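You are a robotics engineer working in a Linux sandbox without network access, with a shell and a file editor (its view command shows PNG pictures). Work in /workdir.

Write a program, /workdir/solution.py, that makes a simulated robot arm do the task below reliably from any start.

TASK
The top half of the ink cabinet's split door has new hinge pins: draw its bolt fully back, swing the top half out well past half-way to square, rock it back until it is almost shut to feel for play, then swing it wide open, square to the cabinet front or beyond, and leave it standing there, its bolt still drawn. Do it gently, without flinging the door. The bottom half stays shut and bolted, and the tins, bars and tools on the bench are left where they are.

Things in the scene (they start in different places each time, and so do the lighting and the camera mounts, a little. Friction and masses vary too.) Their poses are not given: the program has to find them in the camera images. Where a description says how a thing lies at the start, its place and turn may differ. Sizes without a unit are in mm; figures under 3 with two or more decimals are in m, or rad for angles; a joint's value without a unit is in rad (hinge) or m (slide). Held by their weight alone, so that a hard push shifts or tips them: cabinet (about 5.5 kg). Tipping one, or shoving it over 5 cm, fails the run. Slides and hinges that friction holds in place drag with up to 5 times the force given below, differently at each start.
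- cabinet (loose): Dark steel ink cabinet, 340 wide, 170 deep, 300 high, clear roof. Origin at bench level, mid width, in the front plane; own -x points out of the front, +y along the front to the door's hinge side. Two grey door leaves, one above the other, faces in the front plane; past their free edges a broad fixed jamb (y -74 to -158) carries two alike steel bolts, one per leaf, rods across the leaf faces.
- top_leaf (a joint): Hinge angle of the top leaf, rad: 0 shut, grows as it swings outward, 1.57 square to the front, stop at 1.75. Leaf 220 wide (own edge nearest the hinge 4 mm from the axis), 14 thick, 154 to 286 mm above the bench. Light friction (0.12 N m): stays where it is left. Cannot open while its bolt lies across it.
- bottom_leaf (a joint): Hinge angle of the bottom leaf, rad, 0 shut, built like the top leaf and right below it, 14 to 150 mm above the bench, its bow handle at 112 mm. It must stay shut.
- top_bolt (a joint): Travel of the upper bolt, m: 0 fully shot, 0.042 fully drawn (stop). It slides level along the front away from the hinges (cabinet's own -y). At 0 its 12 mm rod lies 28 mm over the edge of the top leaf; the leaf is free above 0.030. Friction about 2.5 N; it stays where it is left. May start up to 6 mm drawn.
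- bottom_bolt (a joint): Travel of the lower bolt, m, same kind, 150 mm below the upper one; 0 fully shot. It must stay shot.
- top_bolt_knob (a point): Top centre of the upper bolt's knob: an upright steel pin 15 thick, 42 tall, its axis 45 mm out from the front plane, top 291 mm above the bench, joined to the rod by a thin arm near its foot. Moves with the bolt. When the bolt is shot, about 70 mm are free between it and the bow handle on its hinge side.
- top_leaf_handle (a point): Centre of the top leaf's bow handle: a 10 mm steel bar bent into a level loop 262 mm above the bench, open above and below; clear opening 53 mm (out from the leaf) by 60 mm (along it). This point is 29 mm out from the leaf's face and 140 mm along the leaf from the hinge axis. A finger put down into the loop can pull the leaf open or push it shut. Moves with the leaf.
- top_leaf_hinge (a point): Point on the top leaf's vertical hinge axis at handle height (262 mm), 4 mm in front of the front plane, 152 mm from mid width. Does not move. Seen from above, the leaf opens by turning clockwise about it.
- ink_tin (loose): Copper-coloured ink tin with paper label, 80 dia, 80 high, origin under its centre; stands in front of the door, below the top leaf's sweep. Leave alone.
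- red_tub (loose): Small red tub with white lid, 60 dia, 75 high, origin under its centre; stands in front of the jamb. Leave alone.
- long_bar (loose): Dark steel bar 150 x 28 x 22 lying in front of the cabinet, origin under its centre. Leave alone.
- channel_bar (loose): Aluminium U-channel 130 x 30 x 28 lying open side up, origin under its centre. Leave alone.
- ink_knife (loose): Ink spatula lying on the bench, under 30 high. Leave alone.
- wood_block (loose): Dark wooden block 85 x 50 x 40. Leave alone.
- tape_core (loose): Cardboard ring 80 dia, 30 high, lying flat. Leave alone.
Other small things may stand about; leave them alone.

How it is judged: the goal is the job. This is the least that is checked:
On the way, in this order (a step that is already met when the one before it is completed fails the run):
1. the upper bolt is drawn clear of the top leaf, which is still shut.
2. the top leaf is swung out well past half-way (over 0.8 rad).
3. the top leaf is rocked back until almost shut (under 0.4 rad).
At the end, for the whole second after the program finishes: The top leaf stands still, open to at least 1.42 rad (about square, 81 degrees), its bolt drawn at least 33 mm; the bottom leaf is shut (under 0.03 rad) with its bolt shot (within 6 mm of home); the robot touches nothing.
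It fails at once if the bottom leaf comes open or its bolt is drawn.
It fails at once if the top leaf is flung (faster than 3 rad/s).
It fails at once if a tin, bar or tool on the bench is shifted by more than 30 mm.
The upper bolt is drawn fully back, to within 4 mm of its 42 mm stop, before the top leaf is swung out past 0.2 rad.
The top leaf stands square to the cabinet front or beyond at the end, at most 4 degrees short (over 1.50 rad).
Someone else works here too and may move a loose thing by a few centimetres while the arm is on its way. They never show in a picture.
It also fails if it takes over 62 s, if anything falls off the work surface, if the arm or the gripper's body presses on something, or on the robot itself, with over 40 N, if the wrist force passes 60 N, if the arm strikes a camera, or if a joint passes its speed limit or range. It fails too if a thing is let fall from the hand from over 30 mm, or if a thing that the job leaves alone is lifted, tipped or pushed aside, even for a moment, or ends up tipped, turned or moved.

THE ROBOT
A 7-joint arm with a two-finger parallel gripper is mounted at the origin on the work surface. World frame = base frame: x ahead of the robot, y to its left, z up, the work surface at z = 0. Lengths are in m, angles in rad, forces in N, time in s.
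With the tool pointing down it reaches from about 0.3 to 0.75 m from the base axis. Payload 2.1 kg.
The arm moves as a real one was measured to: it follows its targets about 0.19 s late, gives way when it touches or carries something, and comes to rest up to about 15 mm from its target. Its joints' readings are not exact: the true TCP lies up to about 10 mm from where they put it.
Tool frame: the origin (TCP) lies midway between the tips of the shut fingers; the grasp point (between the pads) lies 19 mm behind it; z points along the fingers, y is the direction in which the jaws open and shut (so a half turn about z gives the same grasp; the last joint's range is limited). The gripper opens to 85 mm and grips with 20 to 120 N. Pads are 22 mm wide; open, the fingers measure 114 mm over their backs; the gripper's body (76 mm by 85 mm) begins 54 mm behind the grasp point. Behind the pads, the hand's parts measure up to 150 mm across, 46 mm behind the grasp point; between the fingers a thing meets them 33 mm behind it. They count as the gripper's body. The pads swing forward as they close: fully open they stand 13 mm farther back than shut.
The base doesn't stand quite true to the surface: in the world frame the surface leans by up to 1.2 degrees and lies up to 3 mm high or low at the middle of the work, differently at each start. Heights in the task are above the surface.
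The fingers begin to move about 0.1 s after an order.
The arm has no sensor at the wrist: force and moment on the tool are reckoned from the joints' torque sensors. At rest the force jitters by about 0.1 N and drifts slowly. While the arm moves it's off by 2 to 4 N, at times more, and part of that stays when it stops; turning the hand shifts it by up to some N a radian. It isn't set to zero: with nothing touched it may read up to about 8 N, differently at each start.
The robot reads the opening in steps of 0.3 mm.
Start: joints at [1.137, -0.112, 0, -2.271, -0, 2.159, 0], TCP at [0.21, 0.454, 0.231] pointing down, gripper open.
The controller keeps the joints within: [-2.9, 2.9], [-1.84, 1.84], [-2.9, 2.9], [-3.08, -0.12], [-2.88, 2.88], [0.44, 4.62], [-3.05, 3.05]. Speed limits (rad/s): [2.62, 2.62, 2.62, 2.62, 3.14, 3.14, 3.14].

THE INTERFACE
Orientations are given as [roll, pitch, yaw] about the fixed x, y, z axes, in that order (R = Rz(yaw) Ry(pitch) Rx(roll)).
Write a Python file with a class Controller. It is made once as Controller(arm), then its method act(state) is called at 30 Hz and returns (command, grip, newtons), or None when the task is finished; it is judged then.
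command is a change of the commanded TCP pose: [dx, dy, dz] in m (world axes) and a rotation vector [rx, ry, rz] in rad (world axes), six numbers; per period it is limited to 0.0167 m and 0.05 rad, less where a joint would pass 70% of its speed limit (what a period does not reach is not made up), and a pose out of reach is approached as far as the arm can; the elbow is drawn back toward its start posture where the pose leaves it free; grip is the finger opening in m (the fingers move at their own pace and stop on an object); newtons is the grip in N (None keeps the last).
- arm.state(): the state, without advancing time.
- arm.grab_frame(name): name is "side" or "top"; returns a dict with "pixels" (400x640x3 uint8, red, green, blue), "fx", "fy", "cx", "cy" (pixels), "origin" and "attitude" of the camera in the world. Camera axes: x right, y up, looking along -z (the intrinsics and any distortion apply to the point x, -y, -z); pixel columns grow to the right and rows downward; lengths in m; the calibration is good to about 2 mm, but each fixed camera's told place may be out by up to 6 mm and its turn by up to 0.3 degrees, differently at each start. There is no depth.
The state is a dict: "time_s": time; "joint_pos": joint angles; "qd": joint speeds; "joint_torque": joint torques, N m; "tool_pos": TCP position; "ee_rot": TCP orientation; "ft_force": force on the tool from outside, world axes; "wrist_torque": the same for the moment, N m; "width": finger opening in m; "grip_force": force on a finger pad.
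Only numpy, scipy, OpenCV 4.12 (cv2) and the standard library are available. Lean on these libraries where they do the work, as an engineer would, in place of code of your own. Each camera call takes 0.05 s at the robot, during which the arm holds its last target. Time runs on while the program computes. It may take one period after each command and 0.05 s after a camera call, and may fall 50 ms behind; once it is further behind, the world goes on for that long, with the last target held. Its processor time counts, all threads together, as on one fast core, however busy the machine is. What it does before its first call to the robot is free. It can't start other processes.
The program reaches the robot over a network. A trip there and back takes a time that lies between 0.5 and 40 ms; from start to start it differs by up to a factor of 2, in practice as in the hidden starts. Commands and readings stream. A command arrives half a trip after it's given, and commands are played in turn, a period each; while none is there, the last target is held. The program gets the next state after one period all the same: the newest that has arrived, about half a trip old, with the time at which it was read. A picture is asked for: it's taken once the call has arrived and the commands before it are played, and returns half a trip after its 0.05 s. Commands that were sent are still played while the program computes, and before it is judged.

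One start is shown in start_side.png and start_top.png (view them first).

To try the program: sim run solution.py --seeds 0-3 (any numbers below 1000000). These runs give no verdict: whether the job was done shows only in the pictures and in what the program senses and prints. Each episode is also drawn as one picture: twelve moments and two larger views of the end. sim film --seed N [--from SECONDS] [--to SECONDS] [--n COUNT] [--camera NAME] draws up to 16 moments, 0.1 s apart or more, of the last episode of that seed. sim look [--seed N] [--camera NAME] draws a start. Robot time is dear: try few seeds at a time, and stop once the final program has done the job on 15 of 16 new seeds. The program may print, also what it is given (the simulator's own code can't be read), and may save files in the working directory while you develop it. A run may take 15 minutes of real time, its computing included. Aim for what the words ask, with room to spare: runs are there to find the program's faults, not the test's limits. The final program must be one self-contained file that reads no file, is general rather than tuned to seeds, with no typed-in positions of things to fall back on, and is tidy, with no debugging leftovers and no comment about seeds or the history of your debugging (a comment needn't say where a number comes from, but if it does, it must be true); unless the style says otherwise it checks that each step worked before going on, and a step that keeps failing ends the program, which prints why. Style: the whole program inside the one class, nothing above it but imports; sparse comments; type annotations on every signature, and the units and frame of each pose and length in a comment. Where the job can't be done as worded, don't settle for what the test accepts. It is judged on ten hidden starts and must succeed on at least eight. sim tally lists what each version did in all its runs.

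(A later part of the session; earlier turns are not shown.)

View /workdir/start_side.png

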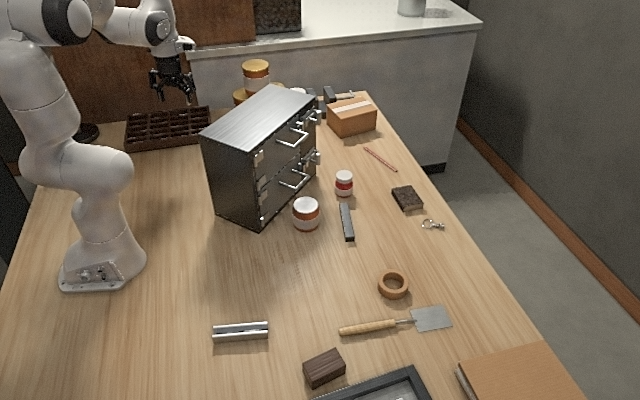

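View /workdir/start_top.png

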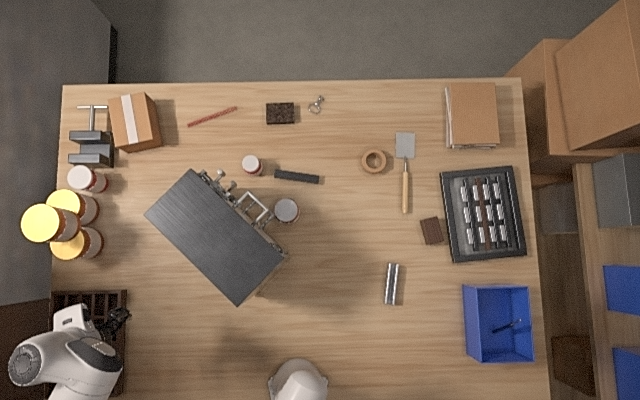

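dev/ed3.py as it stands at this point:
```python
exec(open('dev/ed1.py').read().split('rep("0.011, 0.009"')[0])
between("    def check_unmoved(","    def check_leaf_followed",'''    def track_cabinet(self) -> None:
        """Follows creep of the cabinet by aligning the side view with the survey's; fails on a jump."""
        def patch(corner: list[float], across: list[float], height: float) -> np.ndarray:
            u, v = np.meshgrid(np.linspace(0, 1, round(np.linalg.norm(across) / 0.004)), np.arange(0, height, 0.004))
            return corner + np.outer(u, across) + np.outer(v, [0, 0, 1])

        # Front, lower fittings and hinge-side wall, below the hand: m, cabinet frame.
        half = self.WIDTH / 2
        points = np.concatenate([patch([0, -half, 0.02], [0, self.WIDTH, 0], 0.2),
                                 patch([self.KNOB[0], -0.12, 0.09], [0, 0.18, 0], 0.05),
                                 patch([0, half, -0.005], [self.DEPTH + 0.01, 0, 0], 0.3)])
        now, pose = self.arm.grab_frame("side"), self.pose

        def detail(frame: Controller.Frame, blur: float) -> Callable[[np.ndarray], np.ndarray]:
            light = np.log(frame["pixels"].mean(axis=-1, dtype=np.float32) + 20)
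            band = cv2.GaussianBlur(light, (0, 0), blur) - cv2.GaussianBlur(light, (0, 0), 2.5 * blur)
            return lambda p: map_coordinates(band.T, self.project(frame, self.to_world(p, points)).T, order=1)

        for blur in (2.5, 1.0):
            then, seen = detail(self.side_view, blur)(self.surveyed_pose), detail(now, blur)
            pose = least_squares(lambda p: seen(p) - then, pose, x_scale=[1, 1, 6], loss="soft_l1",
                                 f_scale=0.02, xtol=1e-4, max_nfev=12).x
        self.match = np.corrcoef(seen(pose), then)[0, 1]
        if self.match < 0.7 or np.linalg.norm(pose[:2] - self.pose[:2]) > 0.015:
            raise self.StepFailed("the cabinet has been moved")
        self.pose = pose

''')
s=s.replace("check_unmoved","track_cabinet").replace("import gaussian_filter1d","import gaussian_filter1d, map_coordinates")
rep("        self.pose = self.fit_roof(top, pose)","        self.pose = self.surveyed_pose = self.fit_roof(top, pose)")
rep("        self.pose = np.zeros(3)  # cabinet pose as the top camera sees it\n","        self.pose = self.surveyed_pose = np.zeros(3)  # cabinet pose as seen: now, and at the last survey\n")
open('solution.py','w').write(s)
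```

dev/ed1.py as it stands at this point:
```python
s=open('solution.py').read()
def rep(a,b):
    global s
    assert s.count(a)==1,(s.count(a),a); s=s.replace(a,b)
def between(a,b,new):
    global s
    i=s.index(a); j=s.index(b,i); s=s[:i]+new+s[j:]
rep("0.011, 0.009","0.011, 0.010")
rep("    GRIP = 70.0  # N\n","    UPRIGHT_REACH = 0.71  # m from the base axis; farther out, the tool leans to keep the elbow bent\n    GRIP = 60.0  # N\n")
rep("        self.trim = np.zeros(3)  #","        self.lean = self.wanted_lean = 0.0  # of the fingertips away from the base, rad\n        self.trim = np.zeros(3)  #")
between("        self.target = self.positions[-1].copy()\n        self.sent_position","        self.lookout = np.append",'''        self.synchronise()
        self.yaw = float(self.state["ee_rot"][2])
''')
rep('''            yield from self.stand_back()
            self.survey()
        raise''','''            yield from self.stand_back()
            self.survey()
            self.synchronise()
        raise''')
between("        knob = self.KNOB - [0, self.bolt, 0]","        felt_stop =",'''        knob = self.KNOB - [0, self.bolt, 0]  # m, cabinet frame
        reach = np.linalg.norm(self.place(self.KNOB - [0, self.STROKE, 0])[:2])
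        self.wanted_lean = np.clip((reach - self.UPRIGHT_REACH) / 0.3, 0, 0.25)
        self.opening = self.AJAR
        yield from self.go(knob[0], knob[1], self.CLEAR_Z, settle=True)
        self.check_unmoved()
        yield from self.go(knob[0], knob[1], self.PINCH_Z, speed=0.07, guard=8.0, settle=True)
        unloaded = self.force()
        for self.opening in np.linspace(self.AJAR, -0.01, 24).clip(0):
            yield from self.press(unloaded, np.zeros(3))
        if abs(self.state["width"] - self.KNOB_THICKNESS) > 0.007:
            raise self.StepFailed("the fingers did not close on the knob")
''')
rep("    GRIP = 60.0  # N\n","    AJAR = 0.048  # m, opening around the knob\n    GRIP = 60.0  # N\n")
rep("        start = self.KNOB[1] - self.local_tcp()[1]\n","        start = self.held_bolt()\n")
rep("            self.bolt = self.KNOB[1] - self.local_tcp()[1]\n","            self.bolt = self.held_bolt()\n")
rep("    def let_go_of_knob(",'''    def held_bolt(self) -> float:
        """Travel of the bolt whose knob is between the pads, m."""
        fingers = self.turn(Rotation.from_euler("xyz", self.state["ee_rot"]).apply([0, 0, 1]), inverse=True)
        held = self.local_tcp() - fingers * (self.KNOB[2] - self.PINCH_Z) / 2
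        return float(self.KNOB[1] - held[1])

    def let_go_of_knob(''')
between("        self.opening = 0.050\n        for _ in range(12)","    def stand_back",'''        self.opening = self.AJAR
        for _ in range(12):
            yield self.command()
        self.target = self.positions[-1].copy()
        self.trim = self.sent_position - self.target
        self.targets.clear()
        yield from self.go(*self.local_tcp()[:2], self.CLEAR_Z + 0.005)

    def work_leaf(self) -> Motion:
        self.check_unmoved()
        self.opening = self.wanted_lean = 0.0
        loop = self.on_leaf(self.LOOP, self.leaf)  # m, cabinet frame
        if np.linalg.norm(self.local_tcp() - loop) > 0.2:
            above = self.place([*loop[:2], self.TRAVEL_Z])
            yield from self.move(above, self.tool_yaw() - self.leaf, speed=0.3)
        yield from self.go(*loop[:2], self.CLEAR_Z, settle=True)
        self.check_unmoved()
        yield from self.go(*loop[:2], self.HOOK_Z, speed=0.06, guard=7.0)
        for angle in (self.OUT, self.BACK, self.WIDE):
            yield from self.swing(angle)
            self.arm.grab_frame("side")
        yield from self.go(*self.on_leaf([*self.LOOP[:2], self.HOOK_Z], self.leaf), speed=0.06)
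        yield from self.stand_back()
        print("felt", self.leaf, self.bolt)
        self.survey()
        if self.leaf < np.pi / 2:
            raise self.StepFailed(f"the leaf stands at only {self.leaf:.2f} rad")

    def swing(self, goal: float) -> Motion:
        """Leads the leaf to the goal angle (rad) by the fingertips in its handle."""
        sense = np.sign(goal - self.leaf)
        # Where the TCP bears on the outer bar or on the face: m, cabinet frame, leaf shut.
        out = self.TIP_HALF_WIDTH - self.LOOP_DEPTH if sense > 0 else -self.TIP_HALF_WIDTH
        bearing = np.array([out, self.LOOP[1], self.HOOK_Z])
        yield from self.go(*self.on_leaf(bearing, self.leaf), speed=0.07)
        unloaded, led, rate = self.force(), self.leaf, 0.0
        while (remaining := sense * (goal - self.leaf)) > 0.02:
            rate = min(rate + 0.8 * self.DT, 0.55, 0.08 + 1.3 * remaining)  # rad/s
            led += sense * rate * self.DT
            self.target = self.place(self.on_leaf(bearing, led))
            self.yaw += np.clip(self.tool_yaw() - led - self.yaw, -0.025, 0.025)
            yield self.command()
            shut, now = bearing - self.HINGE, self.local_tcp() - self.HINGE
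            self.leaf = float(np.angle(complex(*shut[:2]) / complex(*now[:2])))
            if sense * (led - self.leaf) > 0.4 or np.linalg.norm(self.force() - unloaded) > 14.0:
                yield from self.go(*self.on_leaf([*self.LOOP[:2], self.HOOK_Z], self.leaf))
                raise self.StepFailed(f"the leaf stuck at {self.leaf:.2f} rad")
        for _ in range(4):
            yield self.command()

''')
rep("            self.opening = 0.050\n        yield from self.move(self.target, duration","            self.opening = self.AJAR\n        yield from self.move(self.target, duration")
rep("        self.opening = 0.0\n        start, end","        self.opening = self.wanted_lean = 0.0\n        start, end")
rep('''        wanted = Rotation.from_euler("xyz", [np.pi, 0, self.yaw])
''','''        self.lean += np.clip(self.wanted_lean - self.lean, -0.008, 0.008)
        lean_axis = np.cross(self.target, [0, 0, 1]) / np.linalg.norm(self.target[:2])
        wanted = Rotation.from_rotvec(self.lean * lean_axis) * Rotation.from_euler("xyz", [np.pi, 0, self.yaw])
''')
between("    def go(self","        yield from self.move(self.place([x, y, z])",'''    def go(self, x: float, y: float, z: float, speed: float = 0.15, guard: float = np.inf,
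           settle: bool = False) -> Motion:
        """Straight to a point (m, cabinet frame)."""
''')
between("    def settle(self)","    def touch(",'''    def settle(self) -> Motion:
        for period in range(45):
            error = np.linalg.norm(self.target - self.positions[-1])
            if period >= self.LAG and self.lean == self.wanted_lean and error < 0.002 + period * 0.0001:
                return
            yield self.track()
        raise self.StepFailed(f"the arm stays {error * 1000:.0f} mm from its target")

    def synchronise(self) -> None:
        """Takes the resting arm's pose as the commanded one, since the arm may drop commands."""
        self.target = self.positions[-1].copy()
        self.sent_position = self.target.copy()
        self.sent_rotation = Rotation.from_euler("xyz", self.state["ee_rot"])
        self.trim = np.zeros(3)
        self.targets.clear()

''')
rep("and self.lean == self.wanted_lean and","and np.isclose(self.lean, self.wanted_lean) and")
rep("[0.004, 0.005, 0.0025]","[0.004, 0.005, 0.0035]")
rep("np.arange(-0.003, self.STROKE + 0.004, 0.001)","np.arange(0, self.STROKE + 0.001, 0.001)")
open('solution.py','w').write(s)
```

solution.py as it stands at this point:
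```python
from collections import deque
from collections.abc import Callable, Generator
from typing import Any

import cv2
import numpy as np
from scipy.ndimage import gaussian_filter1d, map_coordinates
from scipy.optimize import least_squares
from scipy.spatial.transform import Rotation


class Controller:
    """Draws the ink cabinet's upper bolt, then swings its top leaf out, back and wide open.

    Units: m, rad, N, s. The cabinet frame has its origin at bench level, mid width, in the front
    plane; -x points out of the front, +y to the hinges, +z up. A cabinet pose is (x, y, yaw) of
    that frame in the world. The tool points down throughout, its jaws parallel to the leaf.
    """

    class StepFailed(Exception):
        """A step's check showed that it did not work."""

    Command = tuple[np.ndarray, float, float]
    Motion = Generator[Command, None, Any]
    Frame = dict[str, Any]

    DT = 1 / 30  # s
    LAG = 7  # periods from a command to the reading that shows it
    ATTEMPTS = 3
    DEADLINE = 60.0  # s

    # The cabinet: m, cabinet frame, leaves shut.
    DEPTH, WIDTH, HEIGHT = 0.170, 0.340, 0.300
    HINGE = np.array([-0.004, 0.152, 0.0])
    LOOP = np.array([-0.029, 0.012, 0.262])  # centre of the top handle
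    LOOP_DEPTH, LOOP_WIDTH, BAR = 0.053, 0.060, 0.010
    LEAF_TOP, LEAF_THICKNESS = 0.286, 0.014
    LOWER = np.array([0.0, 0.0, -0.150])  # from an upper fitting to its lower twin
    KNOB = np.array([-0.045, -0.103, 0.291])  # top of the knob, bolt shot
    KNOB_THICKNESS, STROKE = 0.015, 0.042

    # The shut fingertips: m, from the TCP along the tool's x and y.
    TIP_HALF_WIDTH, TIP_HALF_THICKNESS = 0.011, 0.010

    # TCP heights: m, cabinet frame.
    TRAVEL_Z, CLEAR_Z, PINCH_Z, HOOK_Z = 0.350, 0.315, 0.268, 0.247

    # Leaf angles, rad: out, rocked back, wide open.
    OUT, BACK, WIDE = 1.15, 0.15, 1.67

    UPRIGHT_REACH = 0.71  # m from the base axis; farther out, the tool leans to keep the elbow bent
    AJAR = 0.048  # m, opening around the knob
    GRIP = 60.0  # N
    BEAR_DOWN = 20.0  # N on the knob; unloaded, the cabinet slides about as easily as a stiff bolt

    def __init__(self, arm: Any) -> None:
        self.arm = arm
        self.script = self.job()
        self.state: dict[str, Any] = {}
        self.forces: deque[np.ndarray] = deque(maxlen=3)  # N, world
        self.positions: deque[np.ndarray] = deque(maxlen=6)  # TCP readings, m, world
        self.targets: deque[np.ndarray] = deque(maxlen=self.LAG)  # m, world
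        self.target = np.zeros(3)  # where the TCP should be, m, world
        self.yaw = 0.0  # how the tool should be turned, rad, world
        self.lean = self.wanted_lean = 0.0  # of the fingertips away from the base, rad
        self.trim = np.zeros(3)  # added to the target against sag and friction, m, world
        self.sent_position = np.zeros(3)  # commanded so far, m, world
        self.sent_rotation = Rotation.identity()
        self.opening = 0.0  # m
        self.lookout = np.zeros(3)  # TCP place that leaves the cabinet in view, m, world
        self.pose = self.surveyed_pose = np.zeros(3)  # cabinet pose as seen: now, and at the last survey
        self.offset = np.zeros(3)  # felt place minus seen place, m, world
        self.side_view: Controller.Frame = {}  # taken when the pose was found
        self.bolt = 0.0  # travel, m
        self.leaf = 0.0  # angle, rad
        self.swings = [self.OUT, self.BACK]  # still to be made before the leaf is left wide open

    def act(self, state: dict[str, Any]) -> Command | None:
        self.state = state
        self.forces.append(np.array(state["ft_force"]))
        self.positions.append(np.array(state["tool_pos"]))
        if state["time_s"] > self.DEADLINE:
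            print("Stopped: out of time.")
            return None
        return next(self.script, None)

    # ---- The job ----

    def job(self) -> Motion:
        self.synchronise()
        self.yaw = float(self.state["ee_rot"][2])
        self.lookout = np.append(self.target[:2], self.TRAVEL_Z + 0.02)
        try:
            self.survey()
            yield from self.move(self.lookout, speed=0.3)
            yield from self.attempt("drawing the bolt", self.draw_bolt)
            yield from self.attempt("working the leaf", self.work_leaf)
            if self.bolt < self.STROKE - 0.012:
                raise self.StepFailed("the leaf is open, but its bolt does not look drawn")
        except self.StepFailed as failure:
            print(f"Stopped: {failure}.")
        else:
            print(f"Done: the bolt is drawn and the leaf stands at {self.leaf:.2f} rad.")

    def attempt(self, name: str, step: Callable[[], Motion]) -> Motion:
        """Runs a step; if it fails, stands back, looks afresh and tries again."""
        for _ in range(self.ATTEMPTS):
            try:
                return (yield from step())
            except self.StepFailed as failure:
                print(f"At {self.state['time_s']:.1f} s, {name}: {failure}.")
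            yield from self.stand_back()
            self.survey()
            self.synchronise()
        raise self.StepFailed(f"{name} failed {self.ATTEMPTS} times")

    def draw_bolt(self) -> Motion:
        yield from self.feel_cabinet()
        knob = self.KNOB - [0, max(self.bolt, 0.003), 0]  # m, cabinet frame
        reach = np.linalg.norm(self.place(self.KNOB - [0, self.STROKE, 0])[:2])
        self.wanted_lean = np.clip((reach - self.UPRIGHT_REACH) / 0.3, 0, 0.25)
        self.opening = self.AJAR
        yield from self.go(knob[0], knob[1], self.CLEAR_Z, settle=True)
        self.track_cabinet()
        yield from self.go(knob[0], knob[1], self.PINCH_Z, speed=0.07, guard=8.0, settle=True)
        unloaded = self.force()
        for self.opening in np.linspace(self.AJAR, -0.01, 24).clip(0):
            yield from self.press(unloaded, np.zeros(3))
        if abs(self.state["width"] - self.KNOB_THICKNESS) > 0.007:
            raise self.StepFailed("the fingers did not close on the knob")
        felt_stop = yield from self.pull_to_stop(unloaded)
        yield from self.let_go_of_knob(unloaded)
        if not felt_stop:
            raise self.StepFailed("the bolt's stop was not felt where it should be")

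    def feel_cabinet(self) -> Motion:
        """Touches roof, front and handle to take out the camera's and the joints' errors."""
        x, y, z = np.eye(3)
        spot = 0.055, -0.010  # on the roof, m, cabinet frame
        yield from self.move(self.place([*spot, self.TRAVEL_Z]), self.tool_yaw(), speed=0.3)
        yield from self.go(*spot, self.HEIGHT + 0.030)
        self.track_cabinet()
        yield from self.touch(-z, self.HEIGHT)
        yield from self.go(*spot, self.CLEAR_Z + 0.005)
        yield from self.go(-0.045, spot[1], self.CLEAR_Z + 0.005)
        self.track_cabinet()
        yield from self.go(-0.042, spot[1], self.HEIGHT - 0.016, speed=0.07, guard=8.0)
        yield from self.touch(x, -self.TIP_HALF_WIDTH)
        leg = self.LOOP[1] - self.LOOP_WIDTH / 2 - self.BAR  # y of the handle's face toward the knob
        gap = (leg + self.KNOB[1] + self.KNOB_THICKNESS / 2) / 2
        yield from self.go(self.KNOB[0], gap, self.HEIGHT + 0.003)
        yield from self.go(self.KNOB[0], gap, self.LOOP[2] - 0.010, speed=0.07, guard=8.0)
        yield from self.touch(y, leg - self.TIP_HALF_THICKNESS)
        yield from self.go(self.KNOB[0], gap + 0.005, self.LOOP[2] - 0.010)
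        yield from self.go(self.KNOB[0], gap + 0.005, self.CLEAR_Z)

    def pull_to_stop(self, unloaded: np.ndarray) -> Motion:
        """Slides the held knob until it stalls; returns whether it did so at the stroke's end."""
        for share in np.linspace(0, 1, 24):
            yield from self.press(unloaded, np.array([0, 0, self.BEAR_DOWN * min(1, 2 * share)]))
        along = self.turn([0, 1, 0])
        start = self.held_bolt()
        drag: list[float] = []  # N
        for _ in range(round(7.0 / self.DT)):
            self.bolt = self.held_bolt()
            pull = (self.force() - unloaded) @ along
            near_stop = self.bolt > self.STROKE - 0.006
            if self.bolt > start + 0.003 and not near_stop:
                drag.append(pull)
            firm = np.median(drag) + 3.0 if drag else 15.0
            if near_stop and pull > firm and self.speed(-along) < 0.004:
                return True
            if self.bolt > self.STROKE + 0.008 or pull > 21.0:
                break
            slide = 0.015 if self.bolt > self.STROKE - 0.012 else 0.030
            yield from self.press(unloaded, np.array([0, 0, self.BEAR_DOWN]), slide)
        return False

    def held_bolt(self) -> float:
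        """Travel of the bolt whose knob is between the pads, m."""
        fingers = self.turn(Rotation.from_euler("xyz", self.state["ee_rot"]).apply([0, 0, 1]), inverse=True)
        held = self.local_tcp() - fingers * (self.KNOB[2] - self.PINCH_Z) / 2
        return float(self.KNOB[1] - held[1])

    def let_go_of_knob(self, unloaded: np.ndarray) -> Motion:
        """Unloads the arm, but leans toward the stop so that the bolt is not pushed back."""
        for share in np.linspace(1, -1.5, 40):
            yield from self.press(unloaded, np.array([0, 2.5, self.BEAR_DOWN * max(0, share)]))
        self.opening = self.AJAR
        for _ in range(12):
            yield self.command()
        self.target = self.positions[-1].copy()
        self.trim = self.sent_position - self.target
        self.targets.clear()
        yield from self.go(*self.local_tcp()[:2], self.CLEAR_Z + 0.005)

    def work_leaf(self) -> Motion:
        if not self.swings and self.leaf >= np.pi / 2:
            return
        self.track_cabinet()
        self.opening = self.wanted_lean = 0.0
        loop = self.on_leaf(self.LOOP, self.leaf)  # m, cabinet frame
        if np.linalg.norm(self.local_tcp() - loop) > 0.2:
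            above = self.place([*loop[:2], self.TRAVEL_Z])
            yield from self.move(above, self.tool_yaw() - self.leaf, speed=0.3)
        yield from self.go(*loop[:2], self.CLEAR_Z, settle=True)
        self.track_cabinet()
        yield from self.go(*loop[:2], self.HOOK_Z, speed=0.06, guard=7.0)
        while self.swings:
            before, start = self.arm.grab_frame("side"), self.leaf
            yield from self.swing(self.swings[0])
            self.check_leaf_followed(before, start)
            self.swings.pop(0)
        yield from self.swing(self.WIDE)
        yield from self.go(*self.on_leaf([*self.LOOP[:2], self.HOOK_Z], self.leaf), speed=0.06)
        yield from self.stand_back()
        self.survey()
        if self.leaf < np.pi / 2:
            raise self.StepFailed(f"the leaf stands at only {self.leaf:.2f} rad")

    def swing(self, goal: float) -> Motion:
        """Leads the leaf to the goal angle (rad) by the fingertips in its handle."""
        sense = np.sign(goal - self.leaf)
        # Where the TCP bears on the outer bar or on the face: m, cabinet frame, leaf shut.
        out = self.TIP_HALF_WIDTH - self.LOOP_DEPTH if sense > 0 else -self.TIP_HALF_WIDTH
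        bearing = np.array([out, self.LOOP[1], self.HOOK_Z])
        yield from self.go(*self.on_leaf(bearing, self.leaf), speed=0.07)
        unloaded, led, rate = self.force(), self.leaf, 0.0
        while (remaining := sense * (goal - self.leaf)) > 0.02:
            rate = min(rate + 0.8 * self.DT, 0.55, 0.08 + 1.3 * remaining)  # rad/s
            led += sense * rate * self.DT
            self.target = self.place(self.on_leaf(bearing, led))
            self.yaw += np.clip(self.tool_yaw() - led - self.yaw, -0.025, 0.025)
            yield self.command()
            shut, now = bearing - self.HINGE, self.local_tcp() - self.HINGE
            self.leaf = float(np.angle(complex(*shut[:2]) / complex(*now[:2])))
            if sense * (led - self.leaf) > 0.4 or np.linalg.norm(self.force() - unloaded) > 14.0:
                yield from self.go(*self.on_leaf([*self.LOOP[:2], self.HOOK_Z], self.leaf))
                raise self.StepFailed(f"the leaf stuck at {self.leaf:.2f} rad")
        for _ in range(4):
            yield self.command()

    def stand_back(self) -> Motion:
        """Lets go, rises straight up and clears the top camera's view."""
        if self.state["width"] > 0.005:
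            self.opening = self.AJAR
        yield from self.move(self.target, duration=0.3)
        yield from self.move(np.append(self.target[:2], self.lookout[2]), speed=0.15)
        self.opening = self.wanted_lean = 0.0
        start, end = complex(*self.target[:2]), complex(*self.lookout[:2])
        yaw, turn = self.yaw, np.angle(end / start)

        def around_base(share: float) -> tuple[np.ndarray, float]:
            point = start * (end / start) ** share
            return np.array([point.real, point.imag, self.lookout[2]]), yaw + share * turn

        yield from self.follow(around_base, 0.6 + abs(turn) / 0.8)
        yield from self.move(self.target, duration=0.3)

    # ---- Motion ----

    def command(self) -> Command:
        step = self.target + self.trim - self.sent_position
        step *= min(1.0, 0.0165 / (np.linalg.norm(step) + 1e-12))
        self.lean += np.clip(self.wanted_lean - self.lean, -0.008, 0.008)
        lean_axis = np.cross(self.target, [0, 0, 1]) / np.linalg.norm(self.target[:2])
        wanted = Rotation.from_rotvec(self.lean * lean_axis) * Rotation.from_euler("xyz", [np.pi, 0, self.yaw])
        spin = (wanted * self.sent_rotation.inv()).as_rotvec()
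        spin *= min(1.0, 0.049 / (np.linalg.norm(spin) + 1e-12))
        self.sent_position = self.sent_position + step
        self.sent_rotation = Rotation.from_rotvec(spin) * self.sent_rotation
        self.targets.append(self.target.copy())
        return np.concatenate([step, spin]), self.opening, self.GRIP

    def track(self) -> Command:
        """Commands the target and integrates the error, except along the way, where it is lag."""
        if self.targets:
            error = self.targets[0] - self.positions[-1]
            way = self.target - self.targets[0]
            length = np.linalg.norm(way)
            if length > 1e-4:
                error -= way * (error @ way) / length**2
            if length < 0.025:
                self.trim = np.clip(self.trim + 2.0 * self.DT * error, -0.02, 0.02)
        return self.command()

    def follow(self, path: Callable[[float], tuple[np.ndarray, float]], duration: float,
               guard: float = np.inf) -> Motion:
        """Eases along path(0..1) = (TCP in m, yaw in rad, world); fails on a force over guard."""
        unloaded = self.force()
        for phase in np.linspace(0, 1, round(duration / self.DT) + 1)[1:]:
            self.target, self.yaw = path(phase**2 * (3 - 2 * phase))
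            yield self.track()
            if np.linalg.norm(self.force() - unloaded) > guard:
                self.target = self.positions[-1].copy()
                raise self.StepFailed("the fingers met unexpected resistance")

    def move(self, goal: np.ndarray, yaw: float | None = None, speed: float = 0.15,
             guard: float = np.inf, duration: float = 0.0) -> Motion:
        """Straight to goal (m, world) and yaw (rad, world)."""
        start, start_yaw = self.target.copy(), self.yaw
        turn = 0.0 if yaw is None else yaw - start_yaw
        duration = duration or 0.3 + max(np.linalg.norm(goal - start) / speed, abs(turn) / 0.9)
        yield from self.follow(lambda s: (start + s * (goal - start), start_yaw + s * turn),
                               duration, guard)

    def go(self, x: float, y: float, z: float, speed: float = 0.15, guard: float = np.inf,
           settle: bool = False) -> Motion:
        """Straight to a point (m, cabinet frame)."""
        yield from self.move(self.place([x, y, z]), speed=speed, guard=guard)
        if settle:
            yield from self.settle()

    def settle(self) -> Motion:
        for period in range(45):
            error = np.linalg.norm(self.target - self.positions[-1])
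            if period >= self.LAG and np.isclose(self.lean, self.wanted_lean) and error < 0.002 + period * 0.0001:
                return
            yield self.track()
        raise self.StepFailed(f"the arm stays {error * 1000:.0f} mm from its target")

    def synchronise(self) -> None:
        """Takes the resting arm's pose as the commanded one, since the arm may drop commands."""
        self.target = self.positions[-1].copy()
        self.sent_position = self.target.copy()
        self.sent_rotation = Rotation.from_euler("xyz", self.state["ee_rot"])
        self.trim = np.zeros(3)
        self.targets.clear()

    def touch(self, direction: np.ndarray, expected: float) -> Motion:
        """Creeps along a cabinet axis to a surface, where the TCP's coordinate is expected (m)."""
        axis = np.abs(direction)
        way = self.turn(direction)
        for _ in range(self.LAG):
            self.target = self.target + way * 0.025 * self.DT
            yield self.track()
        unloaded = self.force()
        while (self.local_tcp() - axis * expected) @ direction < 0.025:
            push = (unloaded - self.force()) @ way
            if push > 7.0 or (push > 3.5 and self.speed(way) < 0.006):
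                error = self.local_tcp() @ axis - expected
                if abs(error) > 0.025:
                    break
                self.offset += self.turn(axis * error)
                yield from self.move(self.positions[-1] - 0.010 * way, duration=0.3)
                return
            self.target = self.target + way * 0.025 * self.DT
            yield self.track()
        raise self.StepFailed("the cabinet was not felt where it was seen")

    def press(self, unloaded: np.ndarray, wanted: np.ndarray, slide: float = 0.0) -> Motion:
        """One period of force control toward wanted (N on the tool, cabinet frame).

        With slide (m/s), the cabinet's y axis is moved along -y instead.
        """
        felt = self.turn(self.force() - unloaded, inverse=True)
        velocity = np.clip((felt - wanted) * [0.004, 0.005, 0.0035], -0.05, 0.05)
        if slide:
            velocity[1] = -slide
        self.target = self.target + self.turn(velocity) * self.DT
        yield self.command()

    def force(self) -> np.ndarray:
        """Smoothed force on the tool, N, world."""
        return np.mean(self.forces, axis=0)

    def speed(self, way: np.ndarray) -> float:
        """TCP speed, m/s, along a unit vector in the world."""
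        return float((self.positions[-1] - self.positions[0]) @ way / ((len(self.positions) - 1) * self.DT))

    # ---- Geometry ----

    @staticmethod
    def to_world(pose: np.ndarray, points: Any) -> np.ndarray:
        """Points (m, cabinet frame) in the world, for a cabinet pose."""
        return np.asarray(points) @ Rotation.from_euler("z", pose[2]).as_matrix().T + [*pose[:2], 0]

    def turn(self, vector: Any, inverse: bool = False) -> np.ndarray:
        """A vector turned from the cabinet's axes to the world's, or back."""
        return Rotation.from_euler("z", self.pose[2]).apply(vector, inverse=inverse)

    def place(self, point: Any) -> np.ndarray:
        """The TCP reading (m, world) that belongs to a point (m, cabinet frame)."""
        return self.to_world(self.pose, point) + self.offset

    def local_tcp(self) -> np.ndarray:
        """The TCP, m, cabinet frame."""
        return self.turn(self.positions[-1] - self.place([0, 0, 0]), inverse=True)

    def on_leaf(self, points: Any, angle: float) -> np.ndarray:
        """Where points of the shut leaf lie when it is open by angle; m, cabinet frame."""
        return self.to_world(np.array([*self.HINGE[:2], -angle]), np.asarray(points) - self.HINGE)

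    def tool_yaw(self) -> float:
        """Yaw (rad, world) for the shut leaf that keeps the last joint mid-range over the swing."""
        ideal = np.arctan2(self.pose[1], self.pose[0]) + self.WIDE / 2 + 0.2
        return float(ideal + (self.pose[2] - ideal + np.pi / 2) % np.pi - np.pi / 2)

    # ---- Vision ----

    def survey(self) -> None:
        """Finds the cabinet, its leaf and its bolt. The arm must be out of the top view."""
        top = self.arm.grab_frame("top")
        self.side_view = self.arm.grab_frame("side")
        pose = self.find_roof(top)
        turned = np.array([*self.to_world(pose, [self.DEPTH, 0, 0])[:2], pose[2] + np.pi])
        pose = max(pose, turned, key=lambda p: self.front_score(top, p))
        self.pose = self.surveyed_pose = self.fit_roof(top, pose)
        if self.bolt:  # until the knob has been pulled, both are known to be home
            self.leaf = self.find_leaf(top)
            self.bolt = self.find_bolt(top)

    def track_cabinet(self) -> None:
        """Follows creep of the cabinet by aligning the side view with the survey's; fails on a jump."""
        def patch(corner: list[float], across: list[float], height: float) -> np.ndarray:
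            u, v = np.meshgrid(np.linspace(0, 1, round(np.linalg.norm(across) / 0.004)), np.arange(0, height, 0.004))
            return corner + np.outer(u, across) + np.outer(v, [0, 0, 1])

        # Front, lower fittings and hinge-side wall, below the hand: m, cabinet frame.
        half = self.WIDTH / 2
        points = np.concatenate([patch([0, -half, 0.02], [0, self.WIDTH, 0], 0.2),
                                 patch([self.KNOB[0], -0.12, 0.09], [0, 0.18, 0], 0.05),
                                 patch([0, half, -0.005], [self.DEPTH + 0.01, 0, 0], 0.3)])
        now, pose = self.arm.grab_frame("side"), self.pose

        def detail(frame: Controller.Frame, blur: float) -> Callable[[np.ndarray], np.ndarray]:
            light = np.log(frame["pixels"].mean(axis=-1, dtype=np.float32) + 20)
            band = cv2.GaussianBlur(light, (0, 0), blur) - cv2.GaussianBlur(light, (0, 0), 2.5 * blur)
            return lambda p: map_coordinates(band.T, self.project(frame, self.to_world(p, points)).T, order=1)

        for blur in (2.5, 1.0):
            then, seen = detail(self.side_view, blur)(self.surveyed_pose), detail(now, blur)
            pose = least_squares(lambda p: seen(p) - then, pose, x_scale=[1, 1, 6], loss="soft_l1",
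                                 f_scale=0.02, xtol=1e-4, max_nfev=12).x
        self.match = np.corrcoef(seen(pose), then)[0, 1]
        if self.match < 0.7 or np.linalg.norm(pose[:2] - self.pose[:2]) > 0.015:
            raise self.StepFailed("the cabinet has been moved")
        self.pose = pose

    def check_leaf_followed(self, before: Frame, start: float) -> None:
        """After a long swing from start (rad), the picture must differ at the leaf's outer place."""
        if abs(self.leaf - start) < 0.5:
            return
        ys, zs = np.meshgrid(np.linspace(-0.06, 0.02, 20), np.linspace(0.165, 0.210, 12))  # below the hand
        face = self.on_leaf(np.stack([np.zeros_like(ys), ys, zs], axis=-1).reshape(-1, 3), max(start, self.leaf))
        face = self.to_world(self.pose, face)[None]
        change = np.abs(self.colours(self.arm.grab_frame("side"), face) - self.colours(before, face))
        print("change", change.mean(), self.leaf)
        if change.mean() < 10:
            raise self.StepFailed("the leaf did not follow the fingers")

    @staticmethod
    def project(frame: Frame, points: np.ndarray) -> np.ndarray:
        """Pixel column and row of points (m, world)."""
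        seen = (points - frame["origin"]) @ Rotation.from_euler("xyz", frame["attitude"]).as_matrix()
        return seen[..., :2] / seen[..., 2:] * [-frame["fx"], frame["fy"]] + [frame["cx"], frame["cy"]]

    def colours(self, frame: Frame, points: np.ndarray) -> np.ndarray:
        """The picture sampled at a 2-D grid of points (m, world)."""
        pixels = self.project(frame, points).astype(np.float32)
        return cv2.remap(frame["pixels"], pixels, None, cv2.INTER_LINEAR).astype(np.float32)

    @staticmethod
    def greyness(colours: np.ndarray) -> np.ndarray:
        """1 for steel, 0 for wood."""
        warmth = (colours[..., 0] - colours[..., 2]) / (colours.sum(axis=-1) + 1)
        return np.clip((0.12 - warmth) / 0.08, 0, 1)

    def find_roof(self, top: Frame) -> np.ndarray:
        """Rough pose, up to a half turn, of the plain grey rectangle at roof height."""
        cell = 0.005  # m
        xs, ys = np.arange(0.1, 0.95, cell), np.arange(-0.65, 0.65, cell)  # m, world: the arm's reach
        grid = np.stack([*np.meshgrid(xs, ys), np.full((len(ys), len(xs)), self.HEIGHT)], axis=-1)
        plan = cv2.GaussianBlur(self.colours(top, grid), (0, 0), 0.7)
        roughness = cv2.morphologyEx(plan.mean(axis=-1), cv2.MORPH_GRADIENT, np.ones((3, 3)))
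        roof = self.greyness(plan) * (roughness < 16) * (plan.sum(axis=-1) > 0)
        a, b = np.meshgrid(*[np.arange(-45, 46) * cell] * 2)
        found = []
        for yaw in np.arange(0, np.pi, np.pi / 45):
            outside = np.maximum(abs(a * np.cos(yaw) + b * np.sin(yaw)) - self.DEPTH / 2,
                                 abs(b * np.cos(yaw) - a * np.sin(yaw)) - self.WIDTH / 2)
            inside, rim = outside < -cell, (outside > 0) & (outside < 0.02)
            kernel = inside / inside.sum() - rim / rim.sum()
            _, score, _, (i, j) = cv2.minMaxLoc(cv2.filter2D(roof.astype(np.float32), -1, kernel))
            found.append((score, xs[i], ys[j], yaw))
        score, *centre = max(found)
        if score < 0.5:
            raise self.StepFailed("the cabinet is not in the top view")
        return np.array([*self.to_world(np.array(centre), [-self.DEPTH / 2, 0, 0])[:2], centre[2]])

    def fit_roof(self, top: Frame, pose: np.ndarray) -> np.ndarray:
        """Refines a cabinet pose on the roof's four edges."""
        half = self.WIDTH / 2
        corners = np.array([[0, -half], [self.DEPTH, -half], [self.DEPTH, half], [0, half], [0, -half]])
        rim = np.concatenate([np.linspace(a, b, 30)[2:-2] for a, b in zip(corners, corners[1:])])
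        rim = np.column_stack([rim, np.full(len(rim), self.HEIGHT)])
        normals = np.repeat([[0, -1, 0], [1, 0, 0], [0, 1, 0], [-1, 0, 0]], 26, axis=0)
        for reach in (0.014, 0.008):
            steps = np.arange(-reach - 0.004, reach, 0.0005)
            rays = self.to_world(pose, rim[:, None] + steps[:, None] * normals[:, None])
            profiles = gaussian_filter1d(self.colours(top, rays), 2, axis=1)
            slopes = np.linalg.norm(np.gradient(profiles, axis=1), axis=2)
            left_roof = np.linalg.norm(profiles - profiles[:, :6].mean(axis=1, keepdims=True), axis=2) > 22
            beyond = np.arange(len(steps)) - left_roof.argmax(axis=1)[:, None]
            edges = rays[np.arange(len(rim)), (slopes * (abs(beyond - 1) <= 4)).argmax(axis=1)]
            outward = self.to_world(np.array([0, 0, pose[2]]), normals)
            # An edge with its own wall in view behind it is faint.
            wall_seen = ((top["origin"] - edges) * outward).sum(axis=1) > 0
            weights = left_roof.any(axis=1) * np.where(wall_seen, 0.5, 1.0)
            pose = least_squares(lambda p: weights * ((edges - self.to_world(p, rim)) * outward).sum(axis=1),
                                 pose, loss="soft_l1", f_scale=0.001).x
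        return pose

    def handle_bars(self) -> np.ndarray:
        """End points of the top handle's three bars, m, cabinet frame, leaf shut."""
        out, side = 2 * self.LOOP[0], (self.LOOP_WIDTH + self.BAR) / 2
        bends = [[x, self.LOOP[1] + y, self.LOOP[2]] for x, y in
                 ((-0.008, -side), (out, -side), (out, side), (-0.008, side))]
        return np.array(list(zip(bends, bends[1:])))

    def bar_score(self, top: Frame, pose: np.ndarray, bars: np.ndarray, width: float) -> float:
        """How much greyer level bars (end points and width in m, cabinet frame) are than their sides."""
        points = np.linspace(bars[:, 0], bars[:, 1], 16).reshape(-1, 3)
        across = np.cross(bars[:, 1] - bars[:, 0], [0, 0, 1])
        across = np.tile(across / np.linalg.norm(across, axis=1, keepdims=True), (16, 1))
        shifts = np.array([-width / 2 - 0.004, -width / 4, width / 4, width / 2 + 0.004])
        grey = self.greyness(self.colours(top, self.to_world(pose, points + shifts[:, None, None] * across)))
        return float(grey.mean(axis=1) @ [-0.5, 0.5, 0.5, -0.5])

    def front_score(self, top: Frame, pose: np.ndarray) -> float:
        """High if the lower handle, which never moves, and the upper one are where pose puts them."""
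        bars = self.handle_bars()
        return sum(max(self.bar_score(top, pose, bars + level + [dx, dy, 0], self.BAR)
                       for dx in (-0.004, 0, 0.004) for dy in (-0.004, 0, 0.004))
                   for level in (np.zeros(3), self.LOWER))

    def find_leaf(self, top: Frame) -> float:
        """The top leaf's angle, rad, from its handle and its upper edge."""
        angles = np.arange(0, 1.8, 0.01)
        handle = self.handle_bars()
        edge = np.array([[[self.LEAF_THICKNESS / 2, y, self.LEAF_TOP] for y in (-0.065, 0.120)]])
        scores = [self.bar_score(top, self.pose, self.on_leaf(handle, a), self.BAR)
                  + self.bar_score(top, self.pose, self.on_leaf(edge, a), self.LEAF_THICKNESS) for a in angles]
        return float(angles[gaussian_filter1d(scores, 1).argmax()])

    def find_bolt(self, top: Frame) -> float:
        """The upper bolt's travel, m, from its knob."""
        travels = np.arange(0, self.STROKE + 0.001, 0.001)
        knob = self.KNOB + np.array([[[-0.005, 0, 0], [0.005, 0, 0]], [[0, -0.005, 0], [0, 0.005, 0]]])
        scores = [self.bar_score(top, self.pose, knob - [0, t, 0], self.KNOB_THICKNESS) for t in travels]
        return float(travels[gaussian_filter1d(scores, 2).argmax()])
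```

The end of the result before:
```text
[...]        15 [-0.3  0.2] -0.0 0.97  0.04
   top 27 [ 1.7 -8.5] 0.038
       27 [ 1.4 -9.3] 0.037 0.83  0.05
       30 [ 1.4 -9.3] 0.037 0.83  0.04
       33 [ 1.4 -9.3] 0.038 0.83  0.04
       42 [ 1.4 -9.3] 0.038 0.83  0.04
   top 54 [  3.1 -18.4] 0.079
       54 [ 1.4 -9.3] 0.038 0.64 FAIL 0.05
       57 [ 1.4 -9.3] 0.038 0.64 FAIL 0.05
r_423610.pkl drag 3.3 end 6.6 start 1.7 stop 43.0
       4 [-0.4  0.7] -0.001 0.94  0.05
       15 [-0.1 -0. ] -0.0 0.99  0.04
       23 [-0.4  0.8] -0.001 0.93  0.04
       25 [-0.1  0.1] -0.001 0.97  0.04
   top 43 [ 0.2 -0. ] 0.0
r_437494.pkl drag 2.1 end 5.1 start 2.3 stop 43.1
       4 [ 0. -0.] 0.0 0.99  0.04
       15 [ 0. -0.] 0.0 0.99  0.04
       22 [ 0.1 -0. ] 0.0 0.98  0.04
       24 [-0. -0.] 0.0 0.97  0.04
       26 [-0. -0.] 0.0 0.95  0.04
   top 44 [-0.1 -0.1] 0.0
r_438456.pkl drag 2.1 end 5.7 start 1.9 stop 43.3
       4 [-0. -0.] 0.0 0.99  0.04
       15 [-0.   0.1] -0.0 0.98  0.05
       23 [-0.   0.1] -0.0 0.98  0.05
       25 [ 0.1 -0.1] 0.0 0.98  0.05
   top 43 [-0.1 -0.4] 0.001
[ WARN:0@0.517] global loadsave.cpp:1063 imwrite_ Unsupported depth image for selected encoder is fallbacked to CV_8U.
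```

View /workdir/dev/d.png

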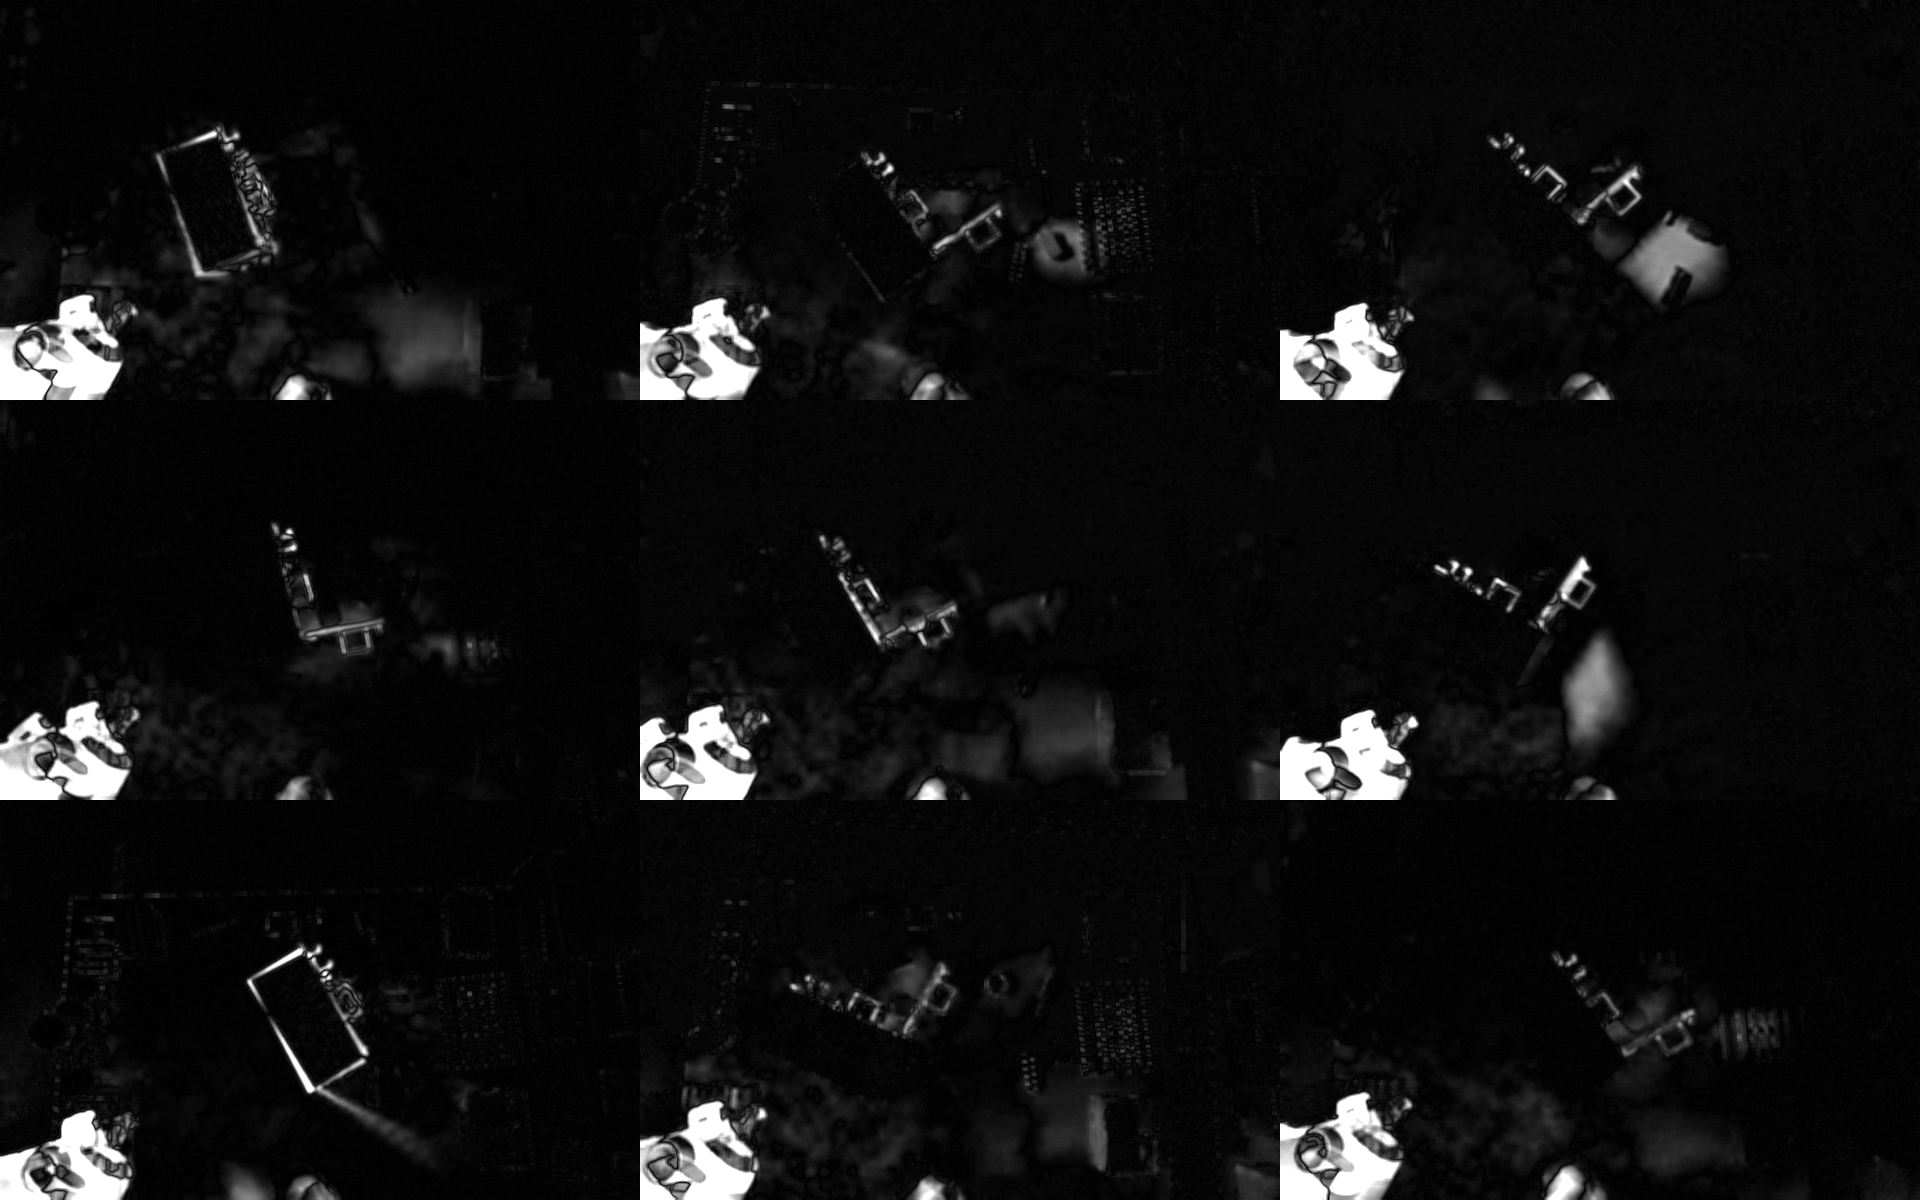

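```bash
cd /workdir; cat > dev/ed4.py <<'E'
exec(open('dev/ed1.py').read().split('rep("0.011, 0.009"')[0])
between("    GRIP = 60.0","\n    def __init__",'''    GRIP = 80.0  # N
    # A stiff bolt drags the cabinet over the bench unless the hand bears down on the knob.
    BEAR_DOWN, BEAR_DOWN_HARD = 28.0, 36.0  # N
''')
rep("        self.side_view: Controller.Frame = {}  # taken when the pose was found\n","        self.felt = False  # whether the offset has been measured\n        self.side_view: Controller.Frame = {}  # taken at the last survey\n")
between("    def draw_bolt(","    def feel_cabinet",'''    def draw_bolt(self) -> Motion:
        if not self.felt:
            yield from self.feel_cabinet()
        knob = self.KNOB - [0, max(self.bolt, 0.003), 0]  # m, cabinet frame
        reach = np.linalg.norm(self.place(self.KNOB - [0, self.STROKE, 0])[:2])
        self.wanted_lean = np.clip((reach - self.UPRIGHT_REACH) / 0.3, 0, 0.25)
        self.opening = self.AJAR
        yield from self.hover(*knob[:2], self.CLEAR_Z)
        yield from self.go(*knob[:2], self.PINCH_Z, speed=0.07, guard=8.0)
        yield from self.settle()
        unloaded = self.force()
        for opening in np.linspace(self.AJAR, -0.01, 24):
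            self.opening = max(opening, 0.0)
            yield self.press(unloaded, down=0.0)
        if abs(self.state["width"] - self.KNOB_THICKNESS) > 0.007:
            raise self.StepFailed("the fingers did not close on the knob")
        try:
            yield from self.pull_to_stop(unloaded)
        except self.StepFailed:
            yield from self.let_go_of_knob(unloaded)
            raise
        yield from self.let_go_of_knob(unloaded)

''')
rep('''        yield from self.move(self.place([*spot, self.TRAVEL_Z]), self.tool_yaw(), speed=0.3)
        yield from self.go(*spot, self.HEIGHT + 0.030)
        self.check_unmoved()
'''.replace("check_unmoved","track_cabinet"),'''        yield from self.hover(*spot, self.HEIGHT + 0.035, settle=False)
''')
rep('''        yield from self.go(-0.045, spot[1], self.CLEAR_Z + 0.005)
        self.track_cabinet()
''','''        yield from self.hover(-0.045, spot[1], self.CLEAR_Z + 0.005, settle=False)
''')
rep('''        yield from self.go(self.KNOB[0], gap + 0.005, self.CLEAR_Z)
''','''        yield from self.go(self.KNOB[0], gap + 0.005, self.CLEAR_Z)
        self.track_cabinet()
        self.felt = True
''')
between("    def pull_to_stop(","    def held_bolt",'''    def pull_to_stop(self, unloaded: np.ndarray) -> Motion:
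        """Draws the held bolt in stages, checking after each how far the cabinet came along."""
        down = self.BEAR_DOWN
        for share in np.linspace(0, 2, 27):
            yield self.press(unloaded, down * min(share, 1))
        drag: list[float] = []  # N
        before = self.place(self.KNOB)
        yield from self.slide_knob(unloaded, down, self.STROKE / 2, drag)
        self.track_cabinet()
        if np.linalg.norm(self.place(self.KNOB) - before) > 0.002:
            down = self.BEAR_DOWN_HARD
        for tolerance in (0.001, 0.002, 0.003):
            stalled = yield from self.slide_knob(unloaded, down, self.STROKE + 0.002, drag)
            for _ in range(0 if stalled else self.LAG):
                yield self.press(unloaded, down, slide=0.0)
            self.track_cabinet()
            self.bolt = self.held_bolt()
            if self.bolt > self.STROKE - (0.003 if stalled else tolerance):
                return
            down = self.BEAR_DOWN_HARD
        raise self.StepFailed(f"the bolt came back only {self.bolt * 1000:.0f} mm")

    def slide_knob(self, unloaded: np.ndarray, down: float, goal: float, drag: list[float]) -> Motion:
        """Pulls until the travel is goal (m) or the bolt stalls at its stop; returns if it stalled."""
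        along = self.turn([0, 1, 0])
        for _ in range(round(5.0 / self.DT)):
            self.bolt = self.held_bolt()
            pull = (self.force() - unloaded) @ along
            moving = self.speed(-along) > 0.004
            if self.bolt > goal:
                return False
            if self.bolt < self.STROKE - 0.005:
                if moving:
                    drag.append(pull)
            elif not moving and pull > (np.median(drag) + 3.0 if drag else 15.0):
                return True
            if pull > 21.0:
                break
            if self.local_tcp()[2] < self.PINCH_Z - 0.010:
                raise self.StepFailed("the knob gave way under the fingers")
            yield self.press(unloaded, down, slide=0.015 if self.bolt > self.STROKE - 0.012 else 0.030)
        raise self.StepFailed(f"the bolt stuck at {self.bolt * 1000:.0f} mm")

''')
between("        for share in np.linspace(1, -1.5, 40)","        self.opening = self.AJAR\n        for _ in range(12)",'''        for period in range(75):
            if period > 20 and (self.force() - unloaded)[2] < 3.0:
                break
            yield self.press(unloaded, self.BEAR_DOWN * max(0, 1 - period / 12), pull=2.5)
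''')
between("        self.track_cabinet()\n        self.opening = self.wanted_lean = 0.0","        while self.swings",'''        self.opening = self.wanted_lean = 0.0
        loop = self.on_leaf(self.LOOP, self.leaf)  # m, cabinet frame
        yield from self.hover(*loop[:2], self.CLEAR_Z)
        yield from self.go(*loop[:2], self.HOOK_Z, speed=0.06, guard=7.0)
''')
between("    def go(self","    def settle(",'''    def go(self, x: float, y: float, z: float, speed: float = 0.15, guard: float = np.inf) -> Motion:
        """Straight to a point (m, cabinet frame)."""
        yield from self.move(self.place([x, y, z]), speed=speed, guard=guard)

    def hover(self, x: float, y: float, z: float, settle: bool = True) -> Motion:
        """To a point above the roof's level (m, cabinet frame), then checks on the cabinet."""
        if np.linalg.norm(self.local_tcp()[:2] - [x, y]) > 0.2 or self.target[2] > self.lookout[2] - 0.005:
            yield from self.move(self.place([x, y, self.TRAVEL_Z]), self.tool_yaw() - self.leaf, speed=0.3)
        yield from self.go(x, y, z)
        if settle:
            yield from self.settle()
        self.track_cabinet()

''')
rep("if np.linalg.norm(self.local_tcp()[:2] - [x, y]) > 0.2 or self.target[2] > self.lookout[2] - 0.005:","if np.linalg.norm(self.target - self.lookout) < 0.05:")
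between("    def press(","    def force(",'''    def press(self, unloaded: np.ndarray, down: float, pull: float = 0.0, slide: float | None = None) -> Command:
        """Force control: down and pull (N) along the cabinet's -z and -y; slide (m/s) replaces pull."""
        felt = self.turn(self.force() - unloaded, inverse=True)
        velocity = np.clip((felt - [0, pull, down]) * [0.004, 0.005, 0.0035], -0.07, 0.07)
        if slide is not None:
            velocity[1] = -slide
        self.target = self.target + self.turn(velocity) * self.DT
        return self.command()

''')
rep('''        self.match = np.corrcoef(seen(pose), then)[0, 1]
        if self.match < 0.7 or''','''        match = np.corrcoef(seen(pose), then)[0, 1]
        if match < 0.6 or''')
rep('''        print("change", change.mean(), self.leaf)\n''','')
rep("if change.mean() < 10:","if change.mean() < 8:")
open('solution.py','w').write(s)
E
python3 dev/ed4.py
cat > dev/tail2.txt <<'E'

_L=Controller
class Controller(_L):
    """Pretends that the cabinet stood 3.6 cm elsewhere in the first pictures."""
    def __init__(s,arm):
        super().__init__(arm); g=s.arm.grab_frame
        def grab(n):
            f=dict(g(n))
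            if len(s.frames)<=2: f['origin']=f['origin']+[.02,-.03,0]
            return f
        s.arm.grab_frame=grab
E
cat solution.py dev/tail.txt > dev/logged.py; cat dev/logged.py dev/tail2.txt > dev/moved.py; for s in 7 9; do sim run dev/logged.py --seeds $s; done | grep -v -e drawn, -e printed; sim run dev/moved.py --seeds 3
```

```text
seed 7: ran (45.18 s, 0.22 s of it while the program computed)
  peaks (forces smoothed over 0.04 s; joint_speed as a share of its limit): {'wrist_N': 32.01, 'joint_speed': 0.44}
    Done: the bolt is drawn and the leaf stands at 1.67 rad.
    id 366881 offset [-5.1 -6.1 10.9]
1 run
seed 9: ran (46.99 s, 0.23 s of it while the program computed)
  peaks (forces smoothed over 0.04 s; joint_speed as a share of its limit): {'wrist_N': 30.94, 'joint_speed': 0.42}
    Done: the bolt is drawn and the leaf stands at 1.65 rad.
    id 410761 offset [-4.3  2.8  4.2]
1 run
seed 3: ran (51.48 s, 0.37 s of it while the program computed)
  peaks (forces smoothed over 0.04 s; joint_speed as a share of its limit): {'wrist_N': 32.93, 'joint_speed': 0.56}
  printed:
    At 3.4 s, drawing the bolt: the cabinet has been moved.
    Done: the bolt is drawn and the leaf stands at 1.63 rad.
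    id 380361 offset [-4.4 -5.2  3.5]
seed 3 drawn, picture: /workdir/pics/film_29_3.png
1 run
```

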